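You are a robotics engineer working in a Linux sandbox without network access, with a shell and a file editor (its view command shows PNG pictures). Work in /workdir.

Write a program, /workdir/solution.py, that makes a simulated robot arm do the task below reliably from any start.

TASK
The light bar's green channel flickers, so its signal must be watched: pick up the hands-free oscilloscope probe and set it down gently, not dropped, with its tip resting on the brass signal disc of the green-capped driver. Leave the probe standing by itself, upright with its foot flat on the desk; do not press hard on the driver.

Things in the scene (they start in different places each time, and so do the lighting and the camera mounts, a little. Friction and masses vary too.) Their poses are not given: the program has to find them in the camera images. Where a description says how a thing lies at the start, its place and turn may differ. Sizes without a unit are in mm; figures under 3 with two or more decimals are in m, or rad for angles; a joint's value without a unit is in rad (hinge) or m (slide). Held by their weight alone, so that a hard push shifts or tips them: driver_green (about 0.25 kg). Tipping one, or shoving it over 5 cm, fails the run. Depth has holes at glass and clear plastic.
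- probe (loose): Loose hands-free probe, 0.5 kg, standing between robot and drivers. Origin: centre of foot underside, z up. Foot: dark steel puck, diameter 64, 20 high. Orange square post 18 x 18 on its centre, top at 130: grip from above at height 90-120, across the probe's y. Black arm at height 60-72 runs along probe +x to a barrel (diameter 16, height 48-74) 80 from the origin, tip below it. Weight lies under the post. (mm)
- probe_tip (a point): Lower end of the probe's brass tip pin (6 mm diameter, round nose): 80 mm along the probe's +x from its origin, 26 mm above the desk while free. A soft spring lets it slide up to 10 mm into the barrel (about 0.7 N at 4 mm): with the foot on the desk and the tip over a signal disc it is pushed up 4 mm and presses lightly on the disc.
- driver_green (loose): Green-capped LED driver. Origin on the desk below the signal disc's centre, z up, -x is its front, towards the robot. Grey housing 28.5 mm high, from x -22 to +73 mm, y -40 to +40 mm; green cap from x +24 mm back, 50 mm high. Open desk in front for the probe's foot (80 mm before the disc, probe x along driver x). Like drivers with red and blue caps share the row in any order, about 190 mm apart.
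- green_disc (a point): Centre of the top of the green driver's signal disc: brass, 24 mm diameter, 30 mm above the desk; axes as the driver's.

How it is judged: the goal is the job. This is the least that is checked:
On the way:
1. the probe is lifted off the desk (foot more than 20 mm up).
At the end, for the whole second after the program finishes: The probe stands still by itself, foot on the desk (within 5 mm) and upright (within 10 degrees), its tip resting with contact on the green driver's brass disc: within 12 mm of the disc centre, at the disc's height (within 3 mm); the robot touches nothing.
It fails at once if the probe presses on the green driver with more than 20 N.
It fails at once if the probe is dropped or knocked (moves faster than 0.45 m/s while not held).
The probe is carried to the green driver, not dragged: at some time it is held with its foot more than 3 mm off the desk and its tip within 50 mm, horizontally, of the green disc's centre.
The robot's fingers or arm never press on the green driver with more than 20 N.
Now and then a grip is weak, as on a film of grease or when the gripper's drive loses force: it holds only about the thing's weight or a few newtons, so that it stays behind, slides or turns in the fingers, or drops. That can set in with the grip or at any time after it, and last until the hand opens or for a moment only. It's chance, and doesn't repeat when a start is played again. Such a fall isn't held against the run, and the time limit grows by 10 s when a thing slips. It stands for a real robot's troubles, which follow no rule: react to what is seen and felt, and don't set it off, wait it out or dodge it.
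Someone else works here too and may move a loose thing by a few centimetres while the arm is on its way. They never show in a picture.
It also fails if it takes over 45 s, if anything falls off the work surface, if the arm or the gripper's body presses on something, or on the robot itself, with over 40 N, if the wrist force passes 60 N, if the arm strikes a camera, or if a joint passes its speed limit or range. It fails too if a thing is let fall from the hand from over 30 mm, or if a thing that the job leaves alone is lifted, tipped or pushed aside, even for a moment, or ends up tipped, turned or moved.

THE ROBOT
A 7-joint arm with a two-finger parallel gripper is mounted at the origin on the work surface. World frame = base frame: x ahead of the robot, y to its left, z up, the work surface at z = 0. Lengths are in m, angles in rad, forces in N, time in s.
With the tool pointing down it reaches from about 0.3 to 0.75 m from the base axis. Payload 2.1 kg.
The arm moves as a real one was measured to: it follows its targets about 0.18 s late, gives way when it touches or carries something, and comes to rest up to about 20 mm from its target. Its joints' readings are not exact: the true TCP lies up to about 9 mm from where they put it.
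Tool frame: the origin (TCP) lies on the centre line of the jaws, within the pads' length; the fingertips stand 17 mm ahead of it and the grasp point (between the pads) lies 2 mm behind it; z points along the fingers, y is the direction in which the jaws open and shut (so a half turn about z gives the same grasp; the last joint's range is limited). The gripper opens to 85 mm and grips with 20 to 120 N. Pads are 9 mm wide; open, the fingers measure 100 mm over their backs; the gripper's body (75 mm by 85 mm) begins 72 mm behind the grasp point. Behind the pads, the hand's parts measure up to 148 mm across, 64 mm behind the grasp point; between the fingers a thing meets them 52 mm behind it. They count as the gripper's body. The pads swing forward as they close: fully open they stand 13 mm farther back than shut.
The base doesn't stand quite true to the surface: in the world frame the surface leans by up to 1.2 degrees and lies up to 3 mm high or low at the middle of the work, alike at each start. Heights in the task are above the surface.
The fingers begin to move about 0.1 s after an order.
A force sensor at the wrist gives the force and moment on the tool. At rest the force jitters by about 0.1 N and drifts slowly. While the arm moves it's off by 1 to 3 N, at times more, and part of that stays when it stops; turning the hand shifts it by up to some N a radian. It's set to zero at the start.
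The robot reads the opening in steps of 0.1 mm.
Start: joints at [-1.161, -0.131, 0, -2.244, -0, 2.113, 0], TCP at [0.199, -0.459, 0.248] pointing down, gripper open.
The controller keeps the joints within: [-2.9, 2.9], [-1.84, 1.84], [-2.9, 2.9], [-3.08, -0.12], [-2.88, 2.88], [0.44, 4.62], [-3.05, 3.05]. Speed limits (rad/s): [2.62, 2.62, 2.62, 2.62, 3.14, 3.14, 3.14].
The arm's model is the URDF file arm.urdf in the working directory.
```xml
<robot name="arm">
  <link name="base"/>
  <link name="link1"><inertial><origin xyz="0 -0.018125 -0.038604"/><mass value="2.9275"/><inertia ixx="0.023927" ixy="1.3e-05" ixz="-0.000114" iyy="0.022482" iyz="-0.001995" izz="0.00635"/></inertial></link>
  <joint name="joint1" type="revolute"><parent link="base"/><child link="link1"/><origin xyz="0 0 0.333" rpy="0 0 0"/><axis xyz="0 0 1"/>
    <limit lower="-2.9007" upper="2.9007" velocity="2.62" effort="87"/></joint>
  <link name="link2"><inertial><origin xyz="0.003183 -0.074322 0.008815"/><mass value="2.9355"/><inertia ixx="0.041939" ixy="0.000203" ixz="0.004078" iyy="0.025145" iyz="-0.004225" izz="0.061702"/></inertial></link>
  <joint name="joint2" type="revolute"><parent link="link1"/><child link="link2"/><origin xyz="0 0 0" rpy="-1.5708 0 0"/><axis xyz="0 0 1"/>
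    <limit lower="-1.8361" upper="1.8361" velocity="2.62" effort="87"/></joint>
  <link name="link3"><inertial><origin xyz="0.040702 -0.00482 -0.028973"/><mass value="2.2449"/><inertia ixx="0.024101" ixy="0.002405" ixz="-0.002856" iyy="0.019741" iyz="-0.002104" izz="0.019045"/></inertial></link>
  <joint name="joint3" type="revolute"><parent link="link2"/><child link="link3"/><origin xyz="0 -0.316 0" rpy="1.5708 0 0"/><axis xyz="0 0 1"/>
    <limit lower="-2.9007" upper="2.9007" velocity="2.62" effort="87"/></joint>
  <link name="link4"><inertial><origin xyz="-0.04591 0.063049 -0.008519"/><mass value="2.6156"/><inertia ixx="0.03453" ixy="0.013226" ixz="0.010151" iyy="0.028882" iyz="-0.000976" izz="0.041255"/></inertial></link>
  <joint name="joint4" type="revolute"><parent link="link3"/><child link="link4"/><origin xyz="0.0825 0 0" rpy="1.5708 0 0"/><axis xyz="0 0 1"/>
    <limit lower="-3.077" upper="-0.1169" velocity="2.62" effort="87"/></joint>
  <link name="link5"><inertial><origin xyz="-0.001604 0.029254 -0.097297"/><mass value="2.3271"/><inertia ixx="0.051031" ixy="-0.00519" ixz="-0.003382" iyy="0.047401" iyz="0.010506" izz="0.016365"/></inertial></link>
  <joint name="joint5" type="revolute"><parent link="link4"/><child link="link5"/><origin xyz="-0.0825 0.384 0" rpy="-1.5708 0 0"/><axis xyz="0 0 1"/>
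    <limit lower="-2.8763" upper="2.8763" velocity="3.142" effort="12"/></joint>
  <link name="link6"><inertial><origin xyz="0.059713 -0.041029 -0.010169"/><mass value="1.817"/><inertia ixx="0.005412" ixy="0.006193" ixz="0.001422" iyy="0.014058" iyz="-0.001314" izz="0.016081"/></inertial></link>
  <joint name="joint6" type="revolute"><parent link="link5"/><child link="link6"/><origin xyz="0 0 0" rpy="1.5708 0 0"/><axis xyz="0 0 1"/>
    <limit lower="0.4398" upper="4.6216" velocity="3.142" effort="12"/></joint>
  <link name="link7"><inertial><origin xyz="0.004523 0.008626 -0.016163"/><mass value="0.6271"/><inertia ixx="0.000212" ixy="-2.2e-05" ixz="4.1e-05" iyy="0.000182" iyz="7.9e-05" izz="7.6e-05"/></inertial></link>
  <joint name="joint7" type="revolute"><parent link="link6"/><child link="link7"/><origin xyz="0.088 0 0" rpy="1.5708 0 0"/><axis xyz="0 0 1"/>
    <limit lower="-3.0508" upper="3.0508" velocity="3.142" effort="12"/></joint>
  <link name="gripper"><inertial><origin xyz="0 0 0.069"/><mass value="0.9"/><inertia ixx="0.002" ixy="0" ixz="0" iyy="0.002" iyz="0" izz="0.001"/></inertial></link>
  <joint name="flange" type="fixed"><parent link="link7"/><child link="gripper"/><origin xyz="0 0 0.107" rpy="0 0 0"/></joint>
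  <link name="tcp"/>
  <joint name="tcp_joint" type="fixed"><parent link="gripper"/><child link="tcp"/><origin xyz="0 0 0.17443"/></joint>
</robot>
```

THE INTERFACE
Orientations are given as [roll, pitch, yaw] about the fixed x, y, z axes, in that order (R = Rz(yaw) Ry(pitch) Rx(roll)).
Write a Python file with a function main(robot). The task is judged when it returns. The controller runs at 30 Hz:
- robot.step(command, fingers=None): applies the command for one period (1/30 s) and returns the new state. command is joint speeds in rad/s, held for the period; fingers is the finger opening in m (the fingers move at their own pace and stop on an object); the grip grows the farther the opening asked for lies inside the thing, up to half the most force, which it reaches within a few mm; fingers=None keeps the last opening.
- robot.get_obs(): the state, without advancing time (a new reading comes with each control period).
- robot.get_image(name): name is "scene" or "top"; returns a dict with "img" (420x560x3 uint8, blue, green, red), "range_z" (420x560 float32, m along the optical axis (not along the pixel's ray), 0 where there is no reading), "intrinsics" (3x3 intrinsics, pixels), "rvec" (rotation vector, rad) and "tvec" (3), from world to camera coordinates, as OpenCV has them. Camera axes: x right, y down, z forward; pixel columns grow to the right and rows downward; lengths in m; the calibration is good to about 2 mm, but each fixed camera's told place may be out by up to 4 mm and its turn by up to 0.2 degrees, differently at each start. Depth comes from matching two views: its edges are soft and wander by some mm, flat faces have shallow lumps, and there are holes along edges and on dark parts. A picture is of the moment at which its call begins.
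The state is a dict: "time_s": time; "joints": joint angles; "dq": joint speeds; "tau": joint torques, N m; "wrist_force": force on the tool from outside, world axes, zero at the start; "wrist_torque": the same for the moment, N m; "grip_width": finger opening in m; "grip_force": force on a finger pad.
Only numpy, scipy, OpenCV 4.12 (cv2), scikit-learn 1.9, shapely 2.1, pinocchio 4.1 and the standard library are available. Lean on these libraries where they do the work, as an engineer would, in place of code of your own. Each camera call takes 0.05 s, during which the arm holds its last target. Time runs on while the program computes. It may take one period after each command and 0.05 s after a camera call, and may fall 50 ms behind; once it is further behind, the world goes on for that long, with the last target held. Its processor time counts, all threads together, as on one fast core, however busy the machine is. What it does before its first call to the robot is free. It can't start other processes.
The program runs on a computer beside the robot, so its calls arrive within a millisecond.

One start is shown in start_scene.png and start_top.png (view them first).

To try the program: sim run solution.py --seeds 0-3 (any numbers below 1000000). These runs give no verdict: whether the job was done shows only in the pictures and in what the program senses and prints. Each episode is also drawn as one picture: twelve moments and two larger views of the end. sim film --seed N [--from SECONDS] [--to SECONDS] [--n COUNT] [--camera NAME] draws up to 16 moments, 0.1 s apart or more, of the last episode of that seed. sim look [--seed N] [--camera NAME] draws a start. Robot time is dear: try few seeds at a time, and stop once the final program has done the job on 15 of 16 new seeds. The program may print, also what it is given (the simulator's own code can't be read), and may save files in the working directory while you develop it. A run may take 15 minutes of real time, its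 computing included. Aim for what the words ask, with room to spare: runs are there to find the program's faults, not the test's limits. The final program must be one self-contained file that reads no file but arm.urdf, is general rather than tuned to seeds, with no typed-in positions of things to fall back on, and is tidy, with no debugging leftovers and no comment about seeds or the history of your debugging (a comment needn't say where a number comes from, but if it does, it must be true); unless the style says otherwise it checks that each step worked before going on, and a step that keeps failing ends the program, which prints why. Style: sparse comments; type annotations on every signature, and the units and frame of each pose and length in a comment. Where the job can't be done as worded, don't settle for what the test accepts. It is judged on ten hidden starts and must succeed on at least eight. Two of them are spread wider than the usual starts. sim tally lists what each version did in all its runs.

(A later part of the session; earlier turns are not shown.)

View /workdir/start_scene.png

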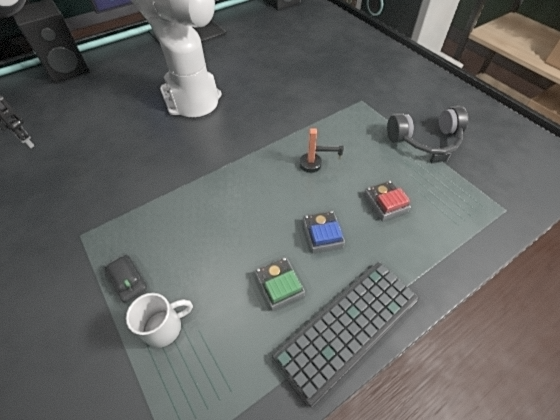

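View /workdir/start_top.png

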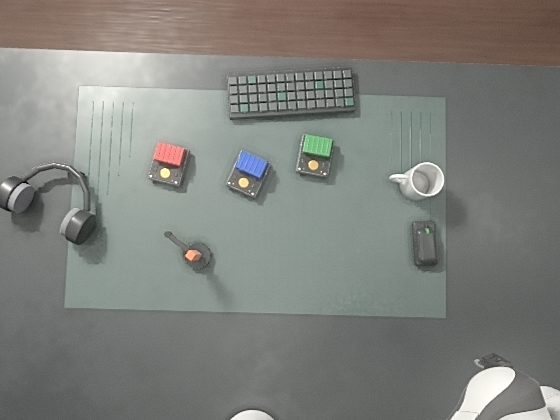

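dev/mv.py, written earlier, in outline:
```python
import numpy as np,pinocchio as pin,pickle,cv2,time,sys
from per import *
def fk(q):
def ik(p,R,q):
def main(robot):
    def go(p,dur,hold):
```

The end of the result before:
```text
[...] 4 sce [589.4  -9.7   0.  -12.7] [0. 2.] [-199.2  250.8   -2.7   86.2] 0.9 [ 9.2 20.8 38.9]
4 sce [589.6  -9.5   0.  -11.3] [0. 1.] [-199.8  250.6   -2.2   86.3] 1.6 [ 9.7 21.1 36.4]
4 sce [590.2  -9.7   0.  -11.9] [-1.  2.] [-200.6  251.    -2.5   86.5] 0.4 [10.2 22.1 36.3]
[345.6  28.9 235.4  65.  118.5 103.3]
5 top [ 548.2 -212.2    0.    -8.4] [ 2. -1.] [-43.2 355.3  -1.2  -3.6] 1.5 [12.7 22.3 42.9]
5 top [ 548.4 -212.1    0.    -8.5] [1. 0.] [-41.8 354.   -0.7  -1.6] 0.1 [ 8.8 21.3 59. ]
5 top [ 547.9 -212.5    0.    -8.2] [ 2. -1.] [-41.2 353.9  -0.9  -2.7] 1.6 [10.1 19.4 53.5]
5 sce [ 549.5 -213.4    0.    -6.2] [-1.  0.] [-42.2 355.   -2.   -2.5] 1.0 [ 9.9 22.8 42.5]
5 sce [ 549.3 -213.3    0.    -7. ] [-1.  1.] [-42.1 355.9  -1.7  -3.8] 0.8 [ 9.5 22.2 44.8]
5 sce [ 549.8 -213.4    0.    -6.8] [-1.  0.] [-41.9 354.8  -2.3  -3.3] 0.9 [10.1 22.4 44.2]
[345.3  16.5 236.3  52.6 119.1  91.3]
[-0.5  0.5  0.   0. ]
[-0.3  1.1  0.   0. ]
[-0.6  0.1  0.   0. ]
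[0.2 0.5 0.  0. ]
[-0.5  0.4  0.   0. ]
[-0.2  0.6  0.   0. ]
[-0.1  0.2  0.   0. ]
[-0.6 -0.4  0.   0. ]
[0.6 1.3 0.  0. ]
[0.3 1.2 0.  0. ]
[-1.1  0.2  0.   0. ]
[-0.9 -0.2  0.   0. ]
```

```bash
cd /workdir; sim run dev/dbg.py --seeds 0-1
```

```text
seed 0: ran (22.34 s, 0.26 s of it while the program computed)
  peaks (forces smoothed over 0.04 s; joint_speed as a share of its limit): {'wrist_N': 12.8, 'joint_speed': 0.5}
  printed:
    [ WARN:0@30.023] global loadsave.cpp:1063 imwrite_ Unsupported depth image for selected encoder is fallbacked to CV_8U.
    0.0   disc [540.3 -92.3   0.  -13.2]
    0.0 probe [438.5  54.2  -0.8  39.5] tilt 0.8 hand-probe [-236.9 -512.3  247.7 -106. ] err [0. 0. 0. 0.] miss 201.5 F [ 0.  -0.1  0. ] w 85.4 g 0
    2.8 probe [438.7  53.7  -0.7  40.1] tilt 0.5 hand-probe [ -0.3  -0.  180.2  -0.4] err [-0.1 -0.5 -0.5  0.2] miss 201.7 F [-1.  -0.5 -0.4] w 85.4 g 0
      wrist [-1.2  0.5]
      wrist [-1.3  0.9]
    4.5 probe [438.6  55.   -0.5  39.3] tilt 1.5 hand-probe [  0.9  -1.3 102.9   0.3] err [ 1.  -0.5  0.5  0. ] miss 201.9 F [-1.1 -0.8 -0. ] w 85.4 g 0
    6.9 grip [-1.4 -0.2 -1.6] [ 86.7 169.2  19.7]
    8.5 probe [434.1  57.5  32.5  40.1] tilt 1.7 hand-probe [  7.4  -3.2 103.8  -0.9] err [-2.3 -0.5 -3.  -0. ] miss 206.3 F [-1.9 -1.1 -5.8] w 16.6 g 59
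    8.5   disc [540.3 -91.8   0.  -13.7]
    10.7 probe [419.6 -67.3  34.8 -14.8] tilt 1.3 hand-probe [  7.7  -3.  104.8   0.5] err [ 1.4 -3.6 -0.1 -0.7] miss 43.5 F [ 0.1 -0.7 -4.5] w 16.5 g 59
    10.7   disc [540.1 -92.5   0.  -13.2]
    12.7 probe [462.1 -70.6  16.  -14.6] tilt 1.8 hand-probe [ 11.2  -6.2 106.7   1.3] err [ 3.2 -0.2  3.  -0.1] miss 1.8 F [ 0.4 -0.5 -4.1] w 16.5 g 59
    12.7   disc [540.1 -92.3   0.  -12.9]
    14.4 lower [-0.7 -0.1 -3.3] [ -1.2 -17.7   1.7]
    14.4 probe [473.  -74.   -0.1 -16.6] tilt 4.1 hand-probe [ -0.7  -2.9 104.2   3.3] err [ 0.1 -0.   0.2  0. ] miss 10.5 F [-0.7 -0.1 -3.3] w 16.5 g 59
    16.9 probe [467.1 -72.2  -1.  -15.6] tilt 0.7 hand-probe [  5.1  -4.7 179.1   2.3] err [-4.   0.7 -1.9 -0. ] miss 4.3 F [-0.9 -0.2 -0.2] w 85.0 g 0
    16.9   disc [539.2 -91.2   0.  -13.3]
    The probe stands with its tip 5.6 mm from the disc's centre.
    TOP miss [ 2.6  0.8 -1.2 -1.1] T 16.9
seed 1: ran (22.94 s, 0.12 s of it while the program computed)
  peaks (forces smoothed over 0.04 s; joint_speed as a share of its limit): {'wrist_N': 8.37, 'joint_speed': 0.59}
  printed:
    [ WARN:0@31.298] global loadsave.cpp:1063 imwrite_ Unsupported depth image for selected encoder is fallbacked to CV_8U.
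    0.0   disc [689.8 102.3   0.   13.9]
    0.0 probe [538.6 -55.2  -1.2 -56.5] tilt 0.5 hand-probe [-336.  -403.   255.4  -10.1] err [0. 0. 0. 0.] miss 248.4 F [ 0.1 -0.   0. ] w 85.4 g 0
    2.9 probe [538.7 -54.7  -0.7 -57.7] tilt 0.2 hand-probe [ -0.1  -1.7 179.9   1.1] err [ 0.  -1.2 -0.8 -0.1] miss 249.3 F [ 0.1  0.2 -0. ] w 85.4 g 0
      wrist [0.4 2.3]
      wrist [0.6 2.1]
    4.6 probe [538.2 -55.4  -1.1 -56.8] tilt 0.7 hand-probe [  1.3  -0.4 102.9   0.3] err [ 0.9 -0.5 -0.2  0. ] miss 249.0 F [0.3 0.1 0.2] w 85.4 g 0
    6.9 grip [ 0.3 -0.   0.1] [  23.7 -151.8    1.7]
    8.4 probe [533.5 -56.3  31.3 -56.4] tilt 1.1 hand-probe [  3.   -1.  104.8  -0.2] err [-1.9  0.2 -2.   0. ] miss 251.5 F [ 0.1  0.1 -5.1] w 16.6 g 59
    8.4   disc [689.1 102.3   0.   13.8]
    10.9 probe [569.4  77.6  36.9  14.9] tilt 1.7 hand-probe [  1.3  -7.3 103.2  -0.7] err [-0.1 -0.7 -0.7  0.3] miss 42.6 F [ 0.5  0.8 -5.3] w 16.6 g 59
    10.9   disc [689.3 102.5   0.   14.6]
    13.0 probe [614.7  82.   15.9  13.8] tilt 1.6 hand-probe [  0.8  -7.8 104.1   0.8] err [ 2.   0.2  1.9 -0.1] miss 3.4 F [ 0.9  0.9 -4.9] w 16.6 g 59
    13.0   disc [689.9 101.8   0.   13.9]
    14.8 lower [-0.2  0.9 -2.4] [-61.2  78.1   7. ]
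    14.8 probe [611.9  81.6  -1.   14. ] tilt 1.5 hand-probe [  1.6  -7.2 103.7   0.7] err [ 0.1  0.   0.1 -0. ] miss 0.9 F [-0.2  0.9 -2.4] w 16.6 g 59
    17.4 probe [612.3  81.9  -1.2  14.2] tilt 1.4 hand-probe [  1.1  -7.4 175.4   0.5] err [-2.8 -0.5 -5.8 -0. ] miss 0.3 F [-0.1  0.3 -1. ] w 85.0 g 0
    17.4   disc [689.1 102.7   0.   14.5]
    The probe stands with its tip 1.4 mm from the disc's centre.
    TOP miss [-3.7 -4.3 -1.   2.1] T 17.4
seed 0 drawn, picture: /workdir/pics/film_9_0.png
seed 1 drawn, picture: /workdir/pics/film_9_1.png
2 run
```

View /workdir/pics/film_9_0.png

```bash
cd /workdir/dev; ls run*; cat > tr.py <<'E'
from mv import *
import sys
np.set_printoptions(precision=1,suppress=True,linewidth=220)
log,ims=pickle.load(open(sys.argv[1],'rb'));a,b,n=map(float,sys.argv[2:5])
for o,g,u,r in log[::int(n)]:
    if a<=o['time_s']<=b:
        T=fk(o['joints']);print('%.2f'%o['time_s'],g[:3]*1000,(T.translation-fk(r).translation)*1000,'e',(o['joints']-r)*1000,'u',(u-r)*1000,o['wrist_force'],'%.1f %.0f'%(o['grip_width']*1000,o['grip_force']))
E
python3 tr.py run_46*.pkl 4.4 17 3
```

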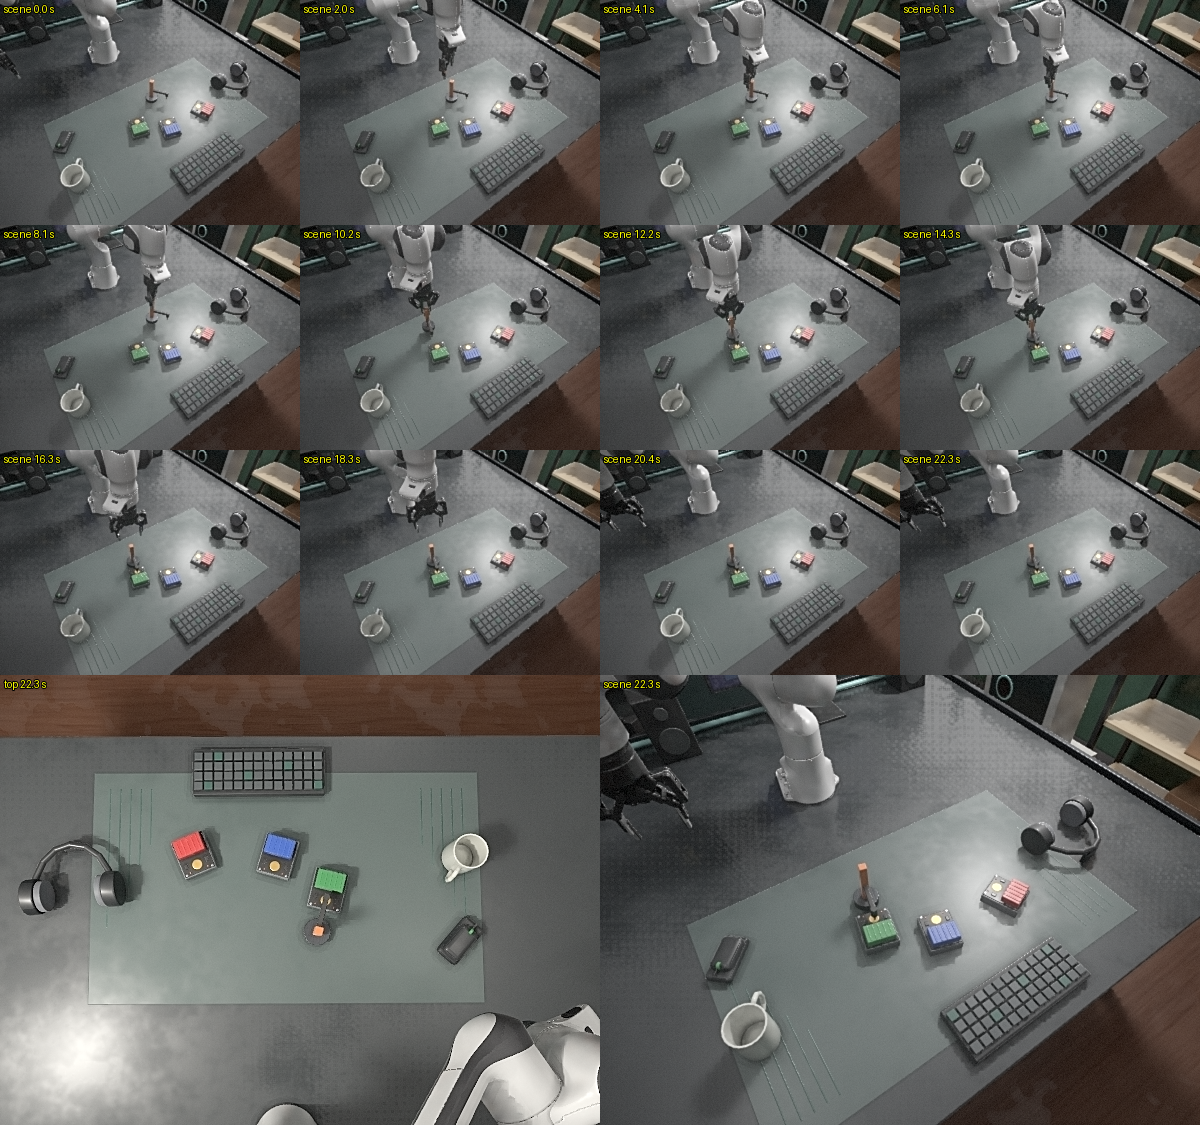

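```text
run_461_-72.pkl
run_611_82.pkl
4.48 [438.5  54.2 102. ] [ 1.2 -0.5  0.5] e [-0.3 -1.1 -1.3 -1.1  0.6  5.2 -2.9] u [ -0.6  -7.7   1.7   4.1 -16.5 -25.4  27. ] [-1.2 -0.8 -0.3] 85.4 0
4.83 [438.5  54.3 102. ] [-1.9 -0.9 -0.4] e [-0.3 -1.3 -1.4 -1.3  0.7 -5.5 -2.9] u [ -0.9  -4.7   2.    8.  -16.9  12.   30.2] [-1.1 -0.9 -0.1] 85.4 0
4.93 [439.1  54.3 102. ] [-1.7 -0.8 -0.1] e [-0.2 -2.9 -1.3 -3.2  0.7 -2.4 -3.4] u [ -1.5   3.6   2.4  17.6 -17.   11.4  38.3] [-1.2 -0.6 -0.2] 85.4 0
5.03 [439.8  54.3 102. ] [ 1.2 -0.4  1.6] e [-0.  -4.5 -1.3 -2.2  0.6  5.   0.6] u [ -1.4   5.4   2.7  17.  -17.  -22.9  30.2] [-1.  -1.1  0. ] 85.4 0
5.13 [439.8  54.3 102. ] [ 1.8 -0.3  2.2] e [-0.  -4.6 -1.3 -0.5  0.6  3.4  2.7] u [ -1.2   4.6   3.1   4.  -17.3 -25.7   4. ] [-1.5 -1.1 -0.2] 85.4 0
5.23 [439.8  54.3 102. ] [-1.3 -0.4  0.4] e [-0.1 -2.4 -0.7 -0.5  0.7 -6.   2.7] u [ -1.3   3.6   3.    4.3 -17.6   5.9   3.3] [-1.1 -1.3 -0. ] 85.4 0
5.33 [439.8  54.3 102. ] [-2.3 -0.1 -1.2] e [-0.   1.1  0.4 -0.5  0.5 -6.2  2.7] u [ -1.2  -7.8   0.5   4.4 -17.5  16.2   2.5] [-1.3 -0.9 -0.7] 85.4 0
5.43 [439.8  54.3 102. ] [ 0.7  0.4 -0.3] e [ 0.1  1.4  0.5 -0.2  0.4  4.1  2.7] u [ -1.4 -11.8  -0.4   3.9 -17.2  -5.9   1.7] [-1.3 -1.  -0.1] 85.4 0
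5.53 [439.8  54.3 102. ] [2.3 0.6 0.4] e [0.1 1.4 0.5 0.8 0.4 7.7 2.7] u [ -1.4 -12.2  -0.6   0.1 -17.4 -29.5   0.9] [-1.1 -1.1  0.1] 85.4 0
5.63 [439.8  54.3 102. ] [-0.3  0.2 -0.4] e [ 0.1  1.3  0.5  0.7  0.4 -1.1  2.7] u [ -1.4 -12.7  -0.6  -0.5 -17.4 -20.    0.1] [-1.5 -0.8 -0.1] 85.4 0
5.73 [439.8  54.3 102. ] [-1.6  0.1 -0.8] e [ 0.1  1.3  0.4  0.8  0.4 -5.9  2.7] u [ -1.6 -12.9  -0.9  -0.8 -17.7  13.6  -0.6] [-0.8 -1.1  0.3] 85.4 0
5.83 [439.8  54.3 102. ] [ 0.2  0.3 -0.3] e [0.1 1.4 0.5 0.8 0.4 0.4 2.7] u [ -1.5 -13.1  -0.8  -0.9 -17.6  14.2  -1.2] [-0.9 -1.1 -0.3] 85.4 0
5.93 [439.8  54.3 102. ] [2.1 0.5 0.4] e [0.  1.3 0.5 0.8 0.4 7.3 2.7] u [ -1.5 -13.1  -0.8  -0.9 -17.6  14.2  -1.2] [-0.8 -0.8 -0. ] 77.0 0
6.03 [439.8  54.3 102. ] [2.6 0.6 0.5] e [0.  1.4 0.5 0.8 0.4 9.1 2.7] u [ -1.5 -13.1  -0.8  -0.9 -17.6  14.2  -1.2] [-1.1 -0.9 -0.2] 62.0 0
6.13 [439.8  54.3 102. ] [2.7 0.6 0.6] e [0.  1.4 0.5 0.8 0.3 9.5 2.7] u [ -1.5 -13.1  -0.8  -0.9 -17.6  14.2  -1.2] [-1.2 -0.9 -0.3] 47.0 0
6.23 [439.8  54.3 102. ] [2.7 0.6 0.5] e [0.1 1.4 0.5 0.7 0.4 9.5 2.7] u [ -1.5 -13.1  -0.8  -0.9 -17.6  14.2  -1.2] [-1.2 -0.9 -0.1] 38.1 0
6.33 [439.8  54.3 102. ] [2.7 0.6 0.6] e [0.  1.3 0.4 0.8 0.4 9.6 2.7] u [ -1.5 -13.1  -0.8  -0.9 -17.6  14.2  -1.2] [-1.1 -0.9 -0.2] 31.3 0
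6.43 [439.8  54.3 102. ] [3.1 0.5 0.7] e [ 0.1  1.3  0.3  0.9 -0.5 10.3  2.7] u [ -1.5 -13.1  -0.8  -0.9 -17.6  14.2  -1.2] [-0.9 -1.8  0.1] 24.4 0
6.53 [439.8  54.3 102. ] [3.7 0.5 1. ] e [ 0.   1.3  0.3  1.2 -1.8 12.1  2.7] u [ -1.5 -13.1  -0.8  -0.9 -17.6  14.2  -1.2] [-2.8 -0.9  5.2] 17.8 10
6.63 [439.8  54.3 102. ] [4.  0.6 1.3] e [ 0.2  0.9  0.3  1.5 -1.8 12.2  2.6] u [ -1.5 -13.1  -0.8  -0.9 -17.6  14.2  -1.2] [-1.6 -0.3 -1.9] 16.6 59
6.73 [439.8  54.3 102. ] [4.  0.6 1.3] e [ 0.2  0.8  0.3  1.5 -1.8 12.2  2.6] u [ -1.5 -13.1  -0.8  -0.9 -17.6  14.2  -1.2] [-1.3 -0.3 -1.6] 16.6 59
6.83 [439.8  54.3 102. ] [4.  0.6 1.3] e [ 0.2  0.8  0.3  1.4 -1.8 12.2  2.7] u [ -1.5 -13.1  -0.8  -0.9 -17.6  14.2  -1.2] [-1.5 -0.2 -1.6] 16.6 59
6.93 [439.8  54.3 102. ] [4.  0.6 1.3] e [ 0.2  0.8  0.3  1.4 -1.8 12.2  2.7] u [ -1.8 -12.   -0.6  -3.1 -11.  -35.   -1.1] [-1.3 -0.2 -1.6] 16.6 59
7.03 [439.9  54.3 102.9] [3.  0.4 0.2] e [ 0.2  2.6  0.3  0.8 -1.8 11.2  2.6] u [ -1.7 -25.4  -0.6   4.9 -10.5 -43.9  -1.7] [ 0.3 -0.7  4.3] 16.6 60
7.13 [440.2  54.3 105.9] [ 1.7  0.2 -2.5] e [ 0.1  7.9  0.3 -0.7 -1.8 13.7  2.6] u [ -1.8 -39.7  -0.8  16.3  -9.8 -57.4  -2.4] [-0.3 -0.8 -1.6] 16.6 59
7.23 [440.8  54.4 111.2] [-0.9 -0.1 -7.2] e [ 0.1 17.3  0.3 -2.2 -1.9 14.8  2.5] u [ -1.4 -57.2  -0.9  23.2  -9.  -72.9  -2.6] [-1.2 -0.5 -6.2] 16.6 59
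7.33 [441.6  54.5 118.1] [ -2.5  -0.3 -10.1] e [ 0.1 24.1  0.3 -1.2 -2.  12.2  2.5] u [ -1.3 -71.4  -1.   26.8  -8.1 -78.9  -3.1] [-1.4 -1.2 -6.9] 16.6 59
7.43 [442.4  54.7 125.6] [-0.5 -0.2 -7.2] e [-0.1 20.5  0.3  3.3 -2.   7.4  2.3] u [ -1.1 -72.3  -1.   24.   -7.4 -76.4  -3.4] [-1.2 -0.6 -6.2] 16.6 59
7.53 [443.1  54.8 132.1] [ 2.2  0.1 -0.3] e [-0.2  7.3  0.3  7.6 -2.1 -1.2  2.2] u [ -0.9 -58.1  -1.2  13.7  -6.7 -63.7  -3.6] [-0.3 -0.5 -4.8] 16.6 59
7.63 [443.5  54.8 136.7] [1.8 0.  4.9] e [ -0.2  -7.2   0.3   6.5  -2.1 -10.4   2.2] u [ -0.8 -35.5  -1.2  -3.   -6.1 -41.6  -4.4] [-1.1 -0.9 -4.1] 16.6 59
7.73 [443.8  54.9 138.9] [-1.2 -0.4  4.5] e [ -0.3 -10.6   0.3   3.5  -2.2 -18.    2.2] u [-0.9  1.  -1.3 -8.4 -5.4 12.1 -5. ] [-0.4 -0.4 -4.3] 16.6 59
7.83 [443.8  54.9 139.3] [-4.7 -0.8 -0.6] e [ -0.3  -4.2   0.3  -3.   -2.1 -14.3   2.1] u [-0.8  2.9 -1.4 -0.  -4.9 21.2 -5.7] [-1.3 -0.9 -4.6] 16.6 59
7.93 [443.8  54.9 139.3] [-5.4 -0.9 -6.7] e [-0.3  8.1  0.3 -7.7 -2.1  0.2  2.2] u [ -0.7 -24.7  -1.5  16.4  -4.1   9.   -6.4] [-2.1 -0.4 -6.4] 16.6 59
8.03 [443.8  54.9 139.3] [-1.5 -0.4 -7. ] e [-0.2 13.   0.3 -6.4 -2.1 15.5  2.1] u [ -0.7 -37.9  -1.6  18.3  -3.6 -38.9  -7. ] [-1.  -1.2 -6.4] 16.6 59
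8.13 [443.8  54.9 139.3] [ 2.2  0.1 -2.5] e [-0.2  9.5  0.3  1.7 -2.2 11.4  2.1] u [ -0.6 -37.5  -1.6   5.2  -3.  -42.5  -7.7] [-0.7 -0.8 -5.2] 16.6 59
8.23 [443.8  54.9 139.3] [ 1.5 -0.1  0.2] e [-0.3  4.1  0.3  5.2 -2.1 -1.6  2.1] u [ -0.6 -32.8  -1.8 -14.3  -2.3 -25.9  -8.3] [-0.8 -1.  -4.2] 16.6 59
8.33 [443.8  54.9 139.3] [-2.5 -0.5 -1.5] e [ -0.2   3.3   0.3   2.3  -2.1 -10.9   2.2] u [ -0.5 -29.   -1.9 -14.3  -1.6  13.7  -9. ] [-1.  -1.7 -4.7] 16.6 59
8.43 [443.8  54.9 139.3] [-4.1 -0.7 -3.4] e [-0.2  3.3  0.3 -3.6 -2.1 -6.   2.1] u [ -0.3 -30.   -2.    5.7  -1.   13.8  -9.5] [-2.  -1.1 -5.9] 16.6 59
8.78 [443.8  54.9 139.3] [5.6 0.5 2. ] e [-0.3  3.2  0.3  5.6 -2.2 11.9  2.2] u [ -0.3 -30.9  -1.9  12.9  -0.4 -19.2 -10.1] [-0.6 -0.9 -5.3] 16.6 59
8.88 [443.8  54.8 139.2] [5.1 0.4 1.8] e [-0.1  3.2  0.3  5.9 -2.1  9.5  2. ] u [ -1.  -32.1  -2.1 -18.6   0.3 -38.7  -7.8] [ 1.1 -0.7 -4. ] 16.6 59
8.98 [443.5  54.1 138.9] [-3.1  0.1 -2.1] e [  1.3   3.7   0.3   1.3  -2.2 -10.9  -1.4] u [ -9.7 -36.3  -2.2 -20.6   1.    8.8  24.1] [-1.6 -0.9 -4.6] 16.6 59
9.08 [442.6  50.6 138.5] [-7.6  2.4 -5.8] e [  8.3   6.3  -0.2  -5.   -2.3 -12.3 -15.1] u [-30.9 -45.7  -1.6 -17.9   2.4  23.2  71.7] [-3.3 -0.9 -6. ] 16.6 59
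9.18 [440.9  40.9 138.2] [-1.3  8.2 -4.8] e [ 19.8  13.1  -0.3   1.5  -2.6   4.6 -28.9] u [-70.9 -60.8  -1.1 -28.3   4.8   8.5 154.2] [-0.9  0.9 -5.6] 16.6 59
9.28 [438.1  22.8 138.1] [ 5.7 12.3 -2.1] e [ 28.1  19.9  -0.2  13.9  -3.3  11.1 -33.9] u [-116.2  -76.3   -1.   -46.6    7.7  -36.   239.3] [ 0.4  2.2 -4.7] 16.6 59
9.38 [434.6  -1.7 138.3] [ 4.3  8.3 -2.3] e [ 20.3  20.1  -0.3  16.1  -4.1  -0.5 -24.6] u [-138.1  -79.5   -0.9  -52.    10.5  -30.6  280.7] [ 0.3  1.2 -4.1] 16.6 59
9.48 [431.1 -27.3 138.8] [-3.8 -3.7 -4.8] e [-6.2 11.7 -1.8  2.4 -5.1 -8.8 -6.6] u [-114.9  -66.9    0.5  -34.6   13.2   10.2  254.7] [-1.9 -1.3 -4.8] 16.6 59
9.58 [428.4 -47.8 139.3] [ -8.5 -16.5  -4.6] e [-32.    0.7  -8.2 -10.1  -5.8  -3.2   9. ] u [-58.3 -47.8  10.    9.7  15.2   7.  177.7] [-1.8 -4.  -6.1] 16.6 59
9.68 [426.8 -60.2 139.6] [ -4.8 -20.5  -0.2] e [-37.1  -6.6 -11.5  -9.3  -6.3   7.6  16.8] u [ -4.4 -17.7  17.6  18.9  16.8 -29.2  90.8] [-1.3 -4.9 -5.2] 16.6 59
9.78 [426.1 -65.3 139.7] [  0.6 -11.6   3.4] e [-19.5  -8.1  -6.2  -1.9  -4.9   7.2  17.9] u [ 15.2  -9.9  16.8  10.8  17.4 -36.1  29.5] [ 0.4 -2.7 -4.1] 16.6 59
9.88 [425.9 -66.5 139.8] [-0.4  3.9  1.7] e [ 4.1 -6.5  5.  -1.7  0.6 -4.8 13.9] u [  0.5  -9.    1.    4.9   8.4 -14.  -24.2] [-0.7  0.7 -5. ] 16.5 59
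9.98 [425.9 -66.6 139.8] [-2.6 11.8 -1.8] e [ 16.   -0.7  11.2  -2.8   1.1 -10.5  13.3] u [-22.6 -16.  -13.5   7.4   1.7  15.4 -29.2] [-1.2  3.7 -6.4] 16.5 59
10.08 [425.9 -66.6 139.8] [-1.2  5.7 -2.4] e [ 7.6  3.   5.4 -2.9  1.   0.1 12.2] u [-21.7 -33.4 -12.7   9.7   1.2   8.9 -30.8] [-0.6  1.5 -6.2] 16.5 59
10.18 [425.9 -66.6 139.8] [ 1.7 -5.5 -0.5] e [-7.5  2.9 -5.2 -1.1  1.1 13.2  0.2] u [  1.  -35.4   4.    8.2   0.8 -37.1 -21.8] [-0.  -1.3 -5.2] 16.5 59
10.28 [425.9 -66.6 139.8] [ 1.1 -8.5  0.1] e [-11.4   2.6  -8.6   1.    1.1   8.9 -10.2] u [ 13.3 -35.7  15.3  -2.4   0.5 -39.6  22.2] [-0.8 -2.5 -5. ] 16.5 59
10.38 [425.9 -66.6 139.8] [-1.9 -0.8 -1.3] e [-2.   2.6 -0.9  0.8  1.  -5.9 -8.6] u [  8.3 -36.2  10.8  -2.9   0.1  -7.9  25.4] [-1.2 -0.4 -5.8] 16.5 59
10.48 [425.9 -66.6 139.8] [-1.7  7.  -1.7] e [ 8.5  2.6  7.5  0.5  1.1 -8.8  3. ] u [-12.9 -37.   -7.5  -1.3  -0.   14.    6.6] [-0.9  1.8 -5.4] 16.5 59
10.58 [425.9 -66.6 139.8] [ 1.8  5.6 -0.5] e [7.7 2.6 6.1 0.4 1.  4.2 8.6] u [-18.4 -37.7 -11.9  -1.4  -0.3  -6.1 -25. ] [-0.4  1.  -4.9] 16.5 59
10.68 [425.9 -66.6 139.8] [ 2.4 -1.5  0.1] e [-1.3  2.4 -1.8  0.4  1.1 10.1  5.9] u [ -9.6 -38.   -2.2  -1.8  -0.6 -37.9 -25.7] [-0.3 -0.7 -4.3] 16.5 59
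10.93 [426.1 -66.7 139.8] [-3.9 -1.3 -1.9] e [ -3.7   2.   -1.1  -0.    1.  -11.7  -6.4] u [  4.7 -31.7   5.8   5.6  -1.1  14.1  18.4] [-0.7 -0.4 -5.7] 16.5 59
11.03 [427.8 -67.1 139.8] [-3.9  1.8 -1.5] e [ 0.8 -3.2  2.  -5.6  1.1 -6.5 -5. ] u [-3.1 -6.2 -2.4 28.3 -1.3 15.  16.8] [-1.6  0.3 -5.9] 16.5 59
11.13 [432.4 -68.1 139.6] [-2.2  2.4  1.2] e [  2.8 -16.8   1.6 -18.    1.1  12.4  -0.3] u [-12.   21.3  -4.6  56.9  -1.6 -35.9  -7.2] [-0.9 -0.1 -5.3] 16.5 59
11.23 [439.7 -69.7 139.2] [-5.5  1.6  3.7] e [  1.7 -32.9  -0.4 -28.7   1.1  10.    2.2] u [-13.5  52.7  -0.8  83.3  -1.8 -43.2 -20.2] [-1.4  0.3 -4.7] 16.5 59
11.33 [448.4 -71.7 137.9] [-9.4  1.   4.2] e [ -0.7 -37.5  -0.7 -30.    1.   -4.    4.9] u [ -9.3  70.1   1.4  93.8  -2.1  -9.9 -25.6] [-2.6 -0.5 -4.9] 16.5 59
11.43 [456.6 -73.6 135.7] [-6.5  0.9  3.7] e [  0.  -26.   -0.7 -18.7   1.   -6.9   4.3] u [ -8.2  63.9   1.5  82.4  -2.3  16.5 -27.7] [-1.8 -0.5 -6.1] 16.5 59
11.53 [463.1 -75.  132.4] [ 2.5 -0.2  3.6] e [ 0.8 -6.4 -0.7  0.6  0.9  3.2  1.1] u [ -9.   40.    1.7  53.2  -2.5  16.9 -22.3] [ 0.1 -0.9 -5.2] 16.5 59
11.63 [467.3 -75.9 128.6] [ 8.3 -0.9  2.2] e [ 1.4  9.6 -0.7 14.7  0.9  9.3  1.3] u [ -9.6  11.7   1.8  17.8  -2.7   8.4 -16.2] [ 1.  -0.7 -4.2] 16.5 59
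11.73 [469.3 -76.4 124.8] [ 5.7 -0.4 -0.8] e [ 1.6 14.8 -0.6 14.9  0.9  3.2  2. ] u [ -9.7 -10.2   2.  -17.6  -2.8  10.9 -15.9] [ 0.9 -0.8 -4.5] 16.5 59
11.83 [470.  -76.6 121.9] [-1.5  0.8 -5. ] e [ 1.6 13.6 -0.6  4.6  0.9 -4.2  2.2] u [-10.1 -36.4   2.3 -16.   -3.   15.4 -15.8] [-1.3 -0.6 -6.5] 16.5 59
11.93 [470.1 -76.6 120.2] [-4.3  1.3 -6.2] e [ 1.7  9.8 -0.7 -3.4  0.8 -1.8  2.2] u [-10.4 -42.5   2.5   8.2  -3.4  12.8 -15.8] [-1.6 -0.2 -6.4] 16.5 59
12.03 [470.1 -76.6 119.8] [ 1.2  0.4 -2.6] e [ 1.6  6.1 -0.7 -2.1  0.9 12.4  2.2] u [-10.8 -45.3   2.7  14.2  -3.7 -34.4 -16.6] [-1.2 -0.5 -6.7] 16.5 59
12.13 [470.1 -76.6 119.8] [ 5.8 -0.4  3.2] e [ 1.6 -0.9 -0.7  4.3  0.8 11.9  2.3] u [-11.4 -35.3   2.9  -3.8  -4.  -44.9 -17.4] [ 0.7 -0.5 -4.8] 16.5 59
12.23 [470.1 -76.6 119.8] [2.3 0.2 4.3] e [ 1.6 -5.7 -0.7  5.4  0.9 -6.3  2.2] u [-11.9 -14.9   3.  -12.1  -4.3 -22.5 -17.9] [-0.  -0.2 -3.4] 16.5 59
12.33 [470.1 -76.6 119.8] [-5.3  1.4 -0.7] e [  1.6  -3.9  -0.7  -2.3   0.9 -18.1   2.2] u [-12.4 -14.    3.3  -3.5  -4.4  19.6 -18.8] [-1.3  0.2 -5.2] 16.5 59
12.43 [470.1 -76.6 119.8] [-6.2  1.6 -4.5] e [ 1.6  1.  -0.7 -9.3  0.9 -4.6  2.2] u [-12.9 -23.9   3.5  22.   -4.7  14.2 -19.3] [-2.8  0.3 -6.8] 16.5 59
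12.53 [470.1 -76.6 119.8] [ 1.1  0.4 -1.9] e [ 1.6  2.4 -0.7 -5.6  0.9 16.   2.2] u [-13.2 -34.9   3.7  23.4  -5.  -39.3 -19.9] [-1.   0.9 -5.7] 16.5 59
12.63 [470.1 -76.6 119.8] [ 6.4 -0.6  2.9] e [ 1.4  1.7 -0.7  6.3  0.9 12.5  2.2] u [-13.5 -34.6   3.9  -3.8  -5.2 -46.7 -20.8] [ 0.2 -0.1 -4.3] 16.5 59
12.73 [470.1 -76.6 119.8] [ 3.2 -0.2  3. ] e [ 1.2  0.5 -0.6  9.6  0.9 -6.5  2.2] u [-13.3 -30.6   4.  -17.3  -5.5 -17.4 -21.2] [ 0.  -0.6 -4.2] 16.5 59
13.08 [470.1 -76.6 117.1] [-10.5   2.   -3.5] e [  1.   -5.3  -0.7 -10.1   0.9 -22.7   2.3] u [-13.2  -5.    4.3  22.7  -5.6  34.7 -22.2] [-0.8 -0.2 -4.6] 16.5 59
13.18 [470.1 -76.6 114.8] [-2.4  0.7  0.7] e [ 1.  -8.2 -0.6 -8.2  0.8  0.4  1.7] u [-13.5  -0.8   4.5  23.5  -5.9  24.4 -21.4] [-0.9  0.  -5.2] 16.5 59
13.28 [470.1 -76.6 112.9] [ 6.4 -0.8  5.4] e [ 0.9 -8.9 -0.7 -1.6  0.9 19.   1.4] u [-13.6   0.9   4.6  15.5  -6.2 -38.  -20. ] [ 0.7 -0.5 -4.6] 16.5 59
13.38 [470.1 -76.6 111.3] [ 3.5 -0.3  4.2] e [ 1.  -6.9 -0.7  1.3  0.8  4.5  1.5] u [-14.    0.5   4.7  -1.2  -6.2 -35.1 -20.3] [ 0.4 -0.4 -4.3] 16.5 59
13.48 [470.1 -76.6 110. ] [-5.7  1.2 -2.3] e [  1.    0.9  -0.7  -0.6   0.8 -18.7   1.5] u [-14.2  -5.6   5.1  -0.   -6.6  22.1 -20.9] [-2.9  0.5 -5.1] 16.5 59
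13.58 [470.1 -76.6 108.8] [-5.   1.1 -3.4] e [  1.    3.4  -0.7  -1.8   0.8 -12.1   1.4] u [-14.6 -24.2   5.3  11.3  -6.7  24.8 -21.2] [-1.2 -0.4 -5. ] 16.5 59
13.68 [470.1 -76.6 107.8] [ 3.  -0.3  0.5] e [ 0.9  1.2 -0.7 -0.2  0.8 12.1  1.5] u [-14.8 -17.9   5.5   8.6  -7.  -12.7 -21.5] [ 0.2 -0.3 -4.8] 16.5 59
13.78 [470.1 -76.6 106.8] [ 5.3 -0.7  2.7] e [ 0.9 -1.  -0.7  2.4  0.8 13.7  1.4] u [-15.1 -12.1   5.7  -2.5  -7.2 -41.7 -22.1] [ 0.7 -0.5 -4.3] 16.5 59
13.88 [470.1 -76.6 105.8] [-2.   0.5  0.3] e [  0.9  -1.7  -0.7   1.5   0.7 -11.7   1. ] u [-15.3  -9.1   5.9  -3.7  -7.3   8.2 -20.7] [-1.3 -0.6 -4.4] 16.5 59
13.98 [470.1 -76.6 104.8] [-4.1  0.9 -0.1] e [  0.8  -3.1  -0.6  -0.3   0.7 -17.    1. ] u [-15.5  -7.5   5.9   5.1  -7.6  26.  -20.3] [-2.  -0.1 -3.6] 16.5 59
14.08 [470.1 -76.6 103.8] [0.2 0.1 1.3] e [ 0.7 -2.9 -0.7  0.1  0.8 -1.7  1. ] u [-15.3  -5.7   6.2   3.7  -7.8  16.5 -20.9] [-0.7 -0.  -3.7] 16.5 59
14.18 [470.1 -76.6 102.8] [ 2.4 -0.3  1.7] e [ 0.7 -1.9 -0.7  0.5  0.7  5.9  1. ] u [-15.4  -6.    6.5   2.2  -7.8 -17.7 -21. ] [-0.1 -0.2 -4. ] 16.5 59
14.28 [472.2 -76.9 103.9] [-0.3  0.1 -0.1] e [ 0.6 -3.7 -0.6 -7.   0.8  9.6 -0.9] u [-14.1 -21.1   5.    6.3  -5.8 -12.9 -16.3] [-1.3  0.6  3.2] 16.6 60
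14.38 [472.2 -76.9 103.9] [0.1 0.  0.2] e [ 0.5 -3.9 -0.6 -6.5  0.8  9.6 -0.8] u [-14.1 -21.1   5.    6.3  -5.8 -12.9 -16.3] [-0.9 -0.2 -3.7] 16.5 59
14.53 [472.2 -76.9 103.9] [0.  0.  0.2] e [ 0.6 -3.9 -0.6 -6.5  0.7  9.6 -0.8] u [-14.1 -21.1   5.    6.3  -5.8 -12.9 -16.3] [-0.6 -0.2 -4. ] 16.5 59
14.63 [472.2 -76.9 103.9] [0.1 0.  0.2] e [ 0.6 -3.9 -0.6 -6.5  0.8  9.6 -0.9] u [-14.1 -21.1   5.    6.3  -5.8 -12.9 -16.3] [-0.8 -0.3 -4.1] 16.5 59
14.73 [472.2 -76.9 103.9] [ 0.1 -0.   0.2] e [ 0.5 -3.9 -0.6 -6.4  0.7  9.6 -0.8] u [-14.1 -21.1   5.    6.3  -5.8 -12.9 -16.3] [-1.4  0.9 -1.2] 18.7 1
14.83 [472.2 -76.9 103.9] [ 1.7 -0.4  1.5] e [ 0.3 -4.  -0.6 -3.4  0.7  9.6 -0.8] u [-14.1 -21.1   5.    6.3  -5.8 -12.9 -16.3] [-1.1 -0.2 -0.1] 23.4 0
14.93 [472.2 -76.9 103.9] [ 3.2 -0.6  2.6] e [ 0.3 -4.  -0.6 -0.5  0.7  9.6 -0.8] u [-14.1 -21.1   5.    6.3  -5.8 -12.9 -16.3] [-0.7 -0.2 -0.1] 28.2 0
15.03 [472.2 -76.9 103.9] [ 3.8 -0.7  3. ] e [ 0.3 -4.  -0.6  0.6  0.7  9.5 -0.8] u [-14.1 -21.1   5.    6.3  -5.8 -12.9 -16.3] [-0.9 -0.2  0.1] 38.4 0
15.13 [472.2 -76.9 103.9] [ 3.9 -0.7  3.1] e [ 0.3 -4.  -0.6  0.7  0.8  9.5 -0.8] u [-14.1 -21.1   5.    6.3  -5.8 -12.9 -16.3] [-1.  -0.1  0.1] 53.4 0
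15.23 [472.2 -76.9 103.9] [ 3.9 -0.7  3.1] e [ 0.3 -4.  -0.7  0.7  0.7  9.6 -0.9] u [-14.1 -21.1   5.    6.3  -5.8 -12.9 -16.3] [-0.9 -0.3  0.1] 68.4 0
15.33 [472.2 -76.9 103.9] [ 3.9 -0.7  3.1] e [ 0.3 -4.  -0.6  0.7  0.7  9.5 -0.8] u [-14.1 -21.1   5.    6.3  -5.8 -12.9 -16.3] [-1.  -0.1  0.1] 83.5 0
15.43 [476.2 -77.6 107.3] [ 0.   0.  -0.3] e [  0.6  -6.7  -0.6 -14.1   0.8  21.7  -0.7] u [-15.4  -7.3   6.5  32.3  -8.3 -54.1 -12.7] [-1.  -0.1 -0. ] 85.0 0
15.53 [476.2 -77.6 110.4] [-1.5  0.2 -1.9] e [ 0.4  0.4 -0.6 -5.8  0.8  6.  -0.8] u [-15.5 -43.4   6.8  33.1  -8.8 -64.8 -12.2] [-1.6 -0.3 -0.9] 85.0 0
15.63 [476.2 -77.6 118.5] [ 3.5 -0.6 -3. ] e [ 0.3 14.7 -0.6  8.6  0.8  7.8 -0.8] u [-15.3 -75.4   6.9  22.6  -9.3 -82.1 -11.2] [-0.3 -0.4 -0.9] 85.0 0
15.73 [476.2 -77.6 131.1] [ 8.  -1.4 -2.9] e [ 0.3 22.3 -0.6 16.1  1.  15.4 -0.9] u [ -15.6 -100.5    7.2    6.9  -10.  -111.5  -10.7] [ 1.  -0.2 -0.4] 85.0 0
15.83 [476.2 -77.6 146. ] [ 3.7 -0.7 -1.9] e [ 0.2 13.8 -0.7 10.9  1.1  2.9 -0.9] u [ -15.5 -101.4    7.3   20.8  -10.6 -114.3  -10.2] [ 0.1  0.1 -0.6] 85.0 0
15.93 [476.2 -77.6 160.5] [-1.   0.1  3.5] e [  0.2  -7.3  -0.6   2.5   1.1 -12.2  -1. ] u [-15.3 -76.8   7.4  30.9 -11.  -90.   -9.9] [-1.1 -0.2 -0.8] 85.0 0
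16.03 [476.2 -77.6 171.7] [ 0.3  0.  13.1] e [  0.3 -28.8  -0.6   2.2   1.1 -18.5  -1. ] u [-15.4 -37.8   7.5  29.2 -11.5 -61.6  -9.2] [-0.4 -0.3  1.4] 85.0 0
16.13 [476.2 -77.6 178.1] [ 1.7 -0.2 18.7] e [  0.3 -38.5  -0.6   5.2   1.2 -22.   -1.1] u [-15.5  13.    7.9  14.3 -11.8 -19.1  -8.9] [-0.6 -0.2  2.7] 85.0 0
16.23 [476.2 -77.6 180. ] [-0.5  0.1 13.5] e [  0.3 -29.2  -0.6   3.6   1.2 -22.9  -1.1] u [-15.4  22.8   7.9  -9.  -12.2  21.6  -8.9] [-0.9 -0.3  0.9] 85.0 0
16.33 [476.2 -77.6 180. ] [-2.6  0.5  2. ] e [  0.2  -6.9  -0.6  -0.4   1.2 -12.6  -1.1] u [-15.5   7.1   8.2  -5.1 -12.5  20.7  -8.6] [-0.5 -0.2 -0. ] 85.0 0
16.43 [476.2 -77.6 180. ] [-2.1  0.4 -7.6] e [ 0.3 13.8 -0.6 -3.3  1.2  5.4 -1. ] u [-15.6 -35.9   8.5  11.2 -12.9 -11.9  -8.3] [-0.8 -0.8 -1.3] 85.0 0
16.53 [476.2 -77.6 180. ] [ 1.5 -0.2 -5.7] e [ 0.2 14.1 -0.6 -0.4  1.3 14.  -1. ] u [-15.8 -45.9   8.6  10.5 -13.2 -43.6  -7.9] [-0.9  0.2 -0.9] 85.0 0
16.63 [476.2 -77.6 180. ] [ 3.8 -0.6  3.6] e [ 0.2 -1.  -0.6  6.6  1.3  2.  -1. ] u [-15.8 -34.5   8.7 -12.8 -13.6 -38.9  -7.7] [ 0.  -0.1  0.5] 85.0 0
16.73 [476.2 -77.6 180. ] [-0.1  0.1  8.5] e [  0.2 -15.6  -0.6   6.5   1.2 -19.4  -1. ] u [-15.8   2.3   9.  -18.  -14.   14.3  -7.4] [-0.8  0.3  1.8] 85.0 0
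16.83 [476.2 -77.6 180. ] [-3.6  0.6  4.5] e [  0.2 -13.8  -0.6  -0.9   1.2 -18.8  -1. ] u [-15.9   7.2   9.2  -9.8 -14.2  24.2  -7.2] [-0.9  0.1  0.5] 85.0 0
16.93 [476.2 -77.6 180. ] [-4.   0.7 -2. ] e [ 0.3 -3.8 -0.6 -8.3  1.2 -2.4 -1.1] u [-16.1   0.2   9.3  16.6 -14.7  12.4  -6.8] [-1.2 -0.4 -1.2] 85.0 0
```

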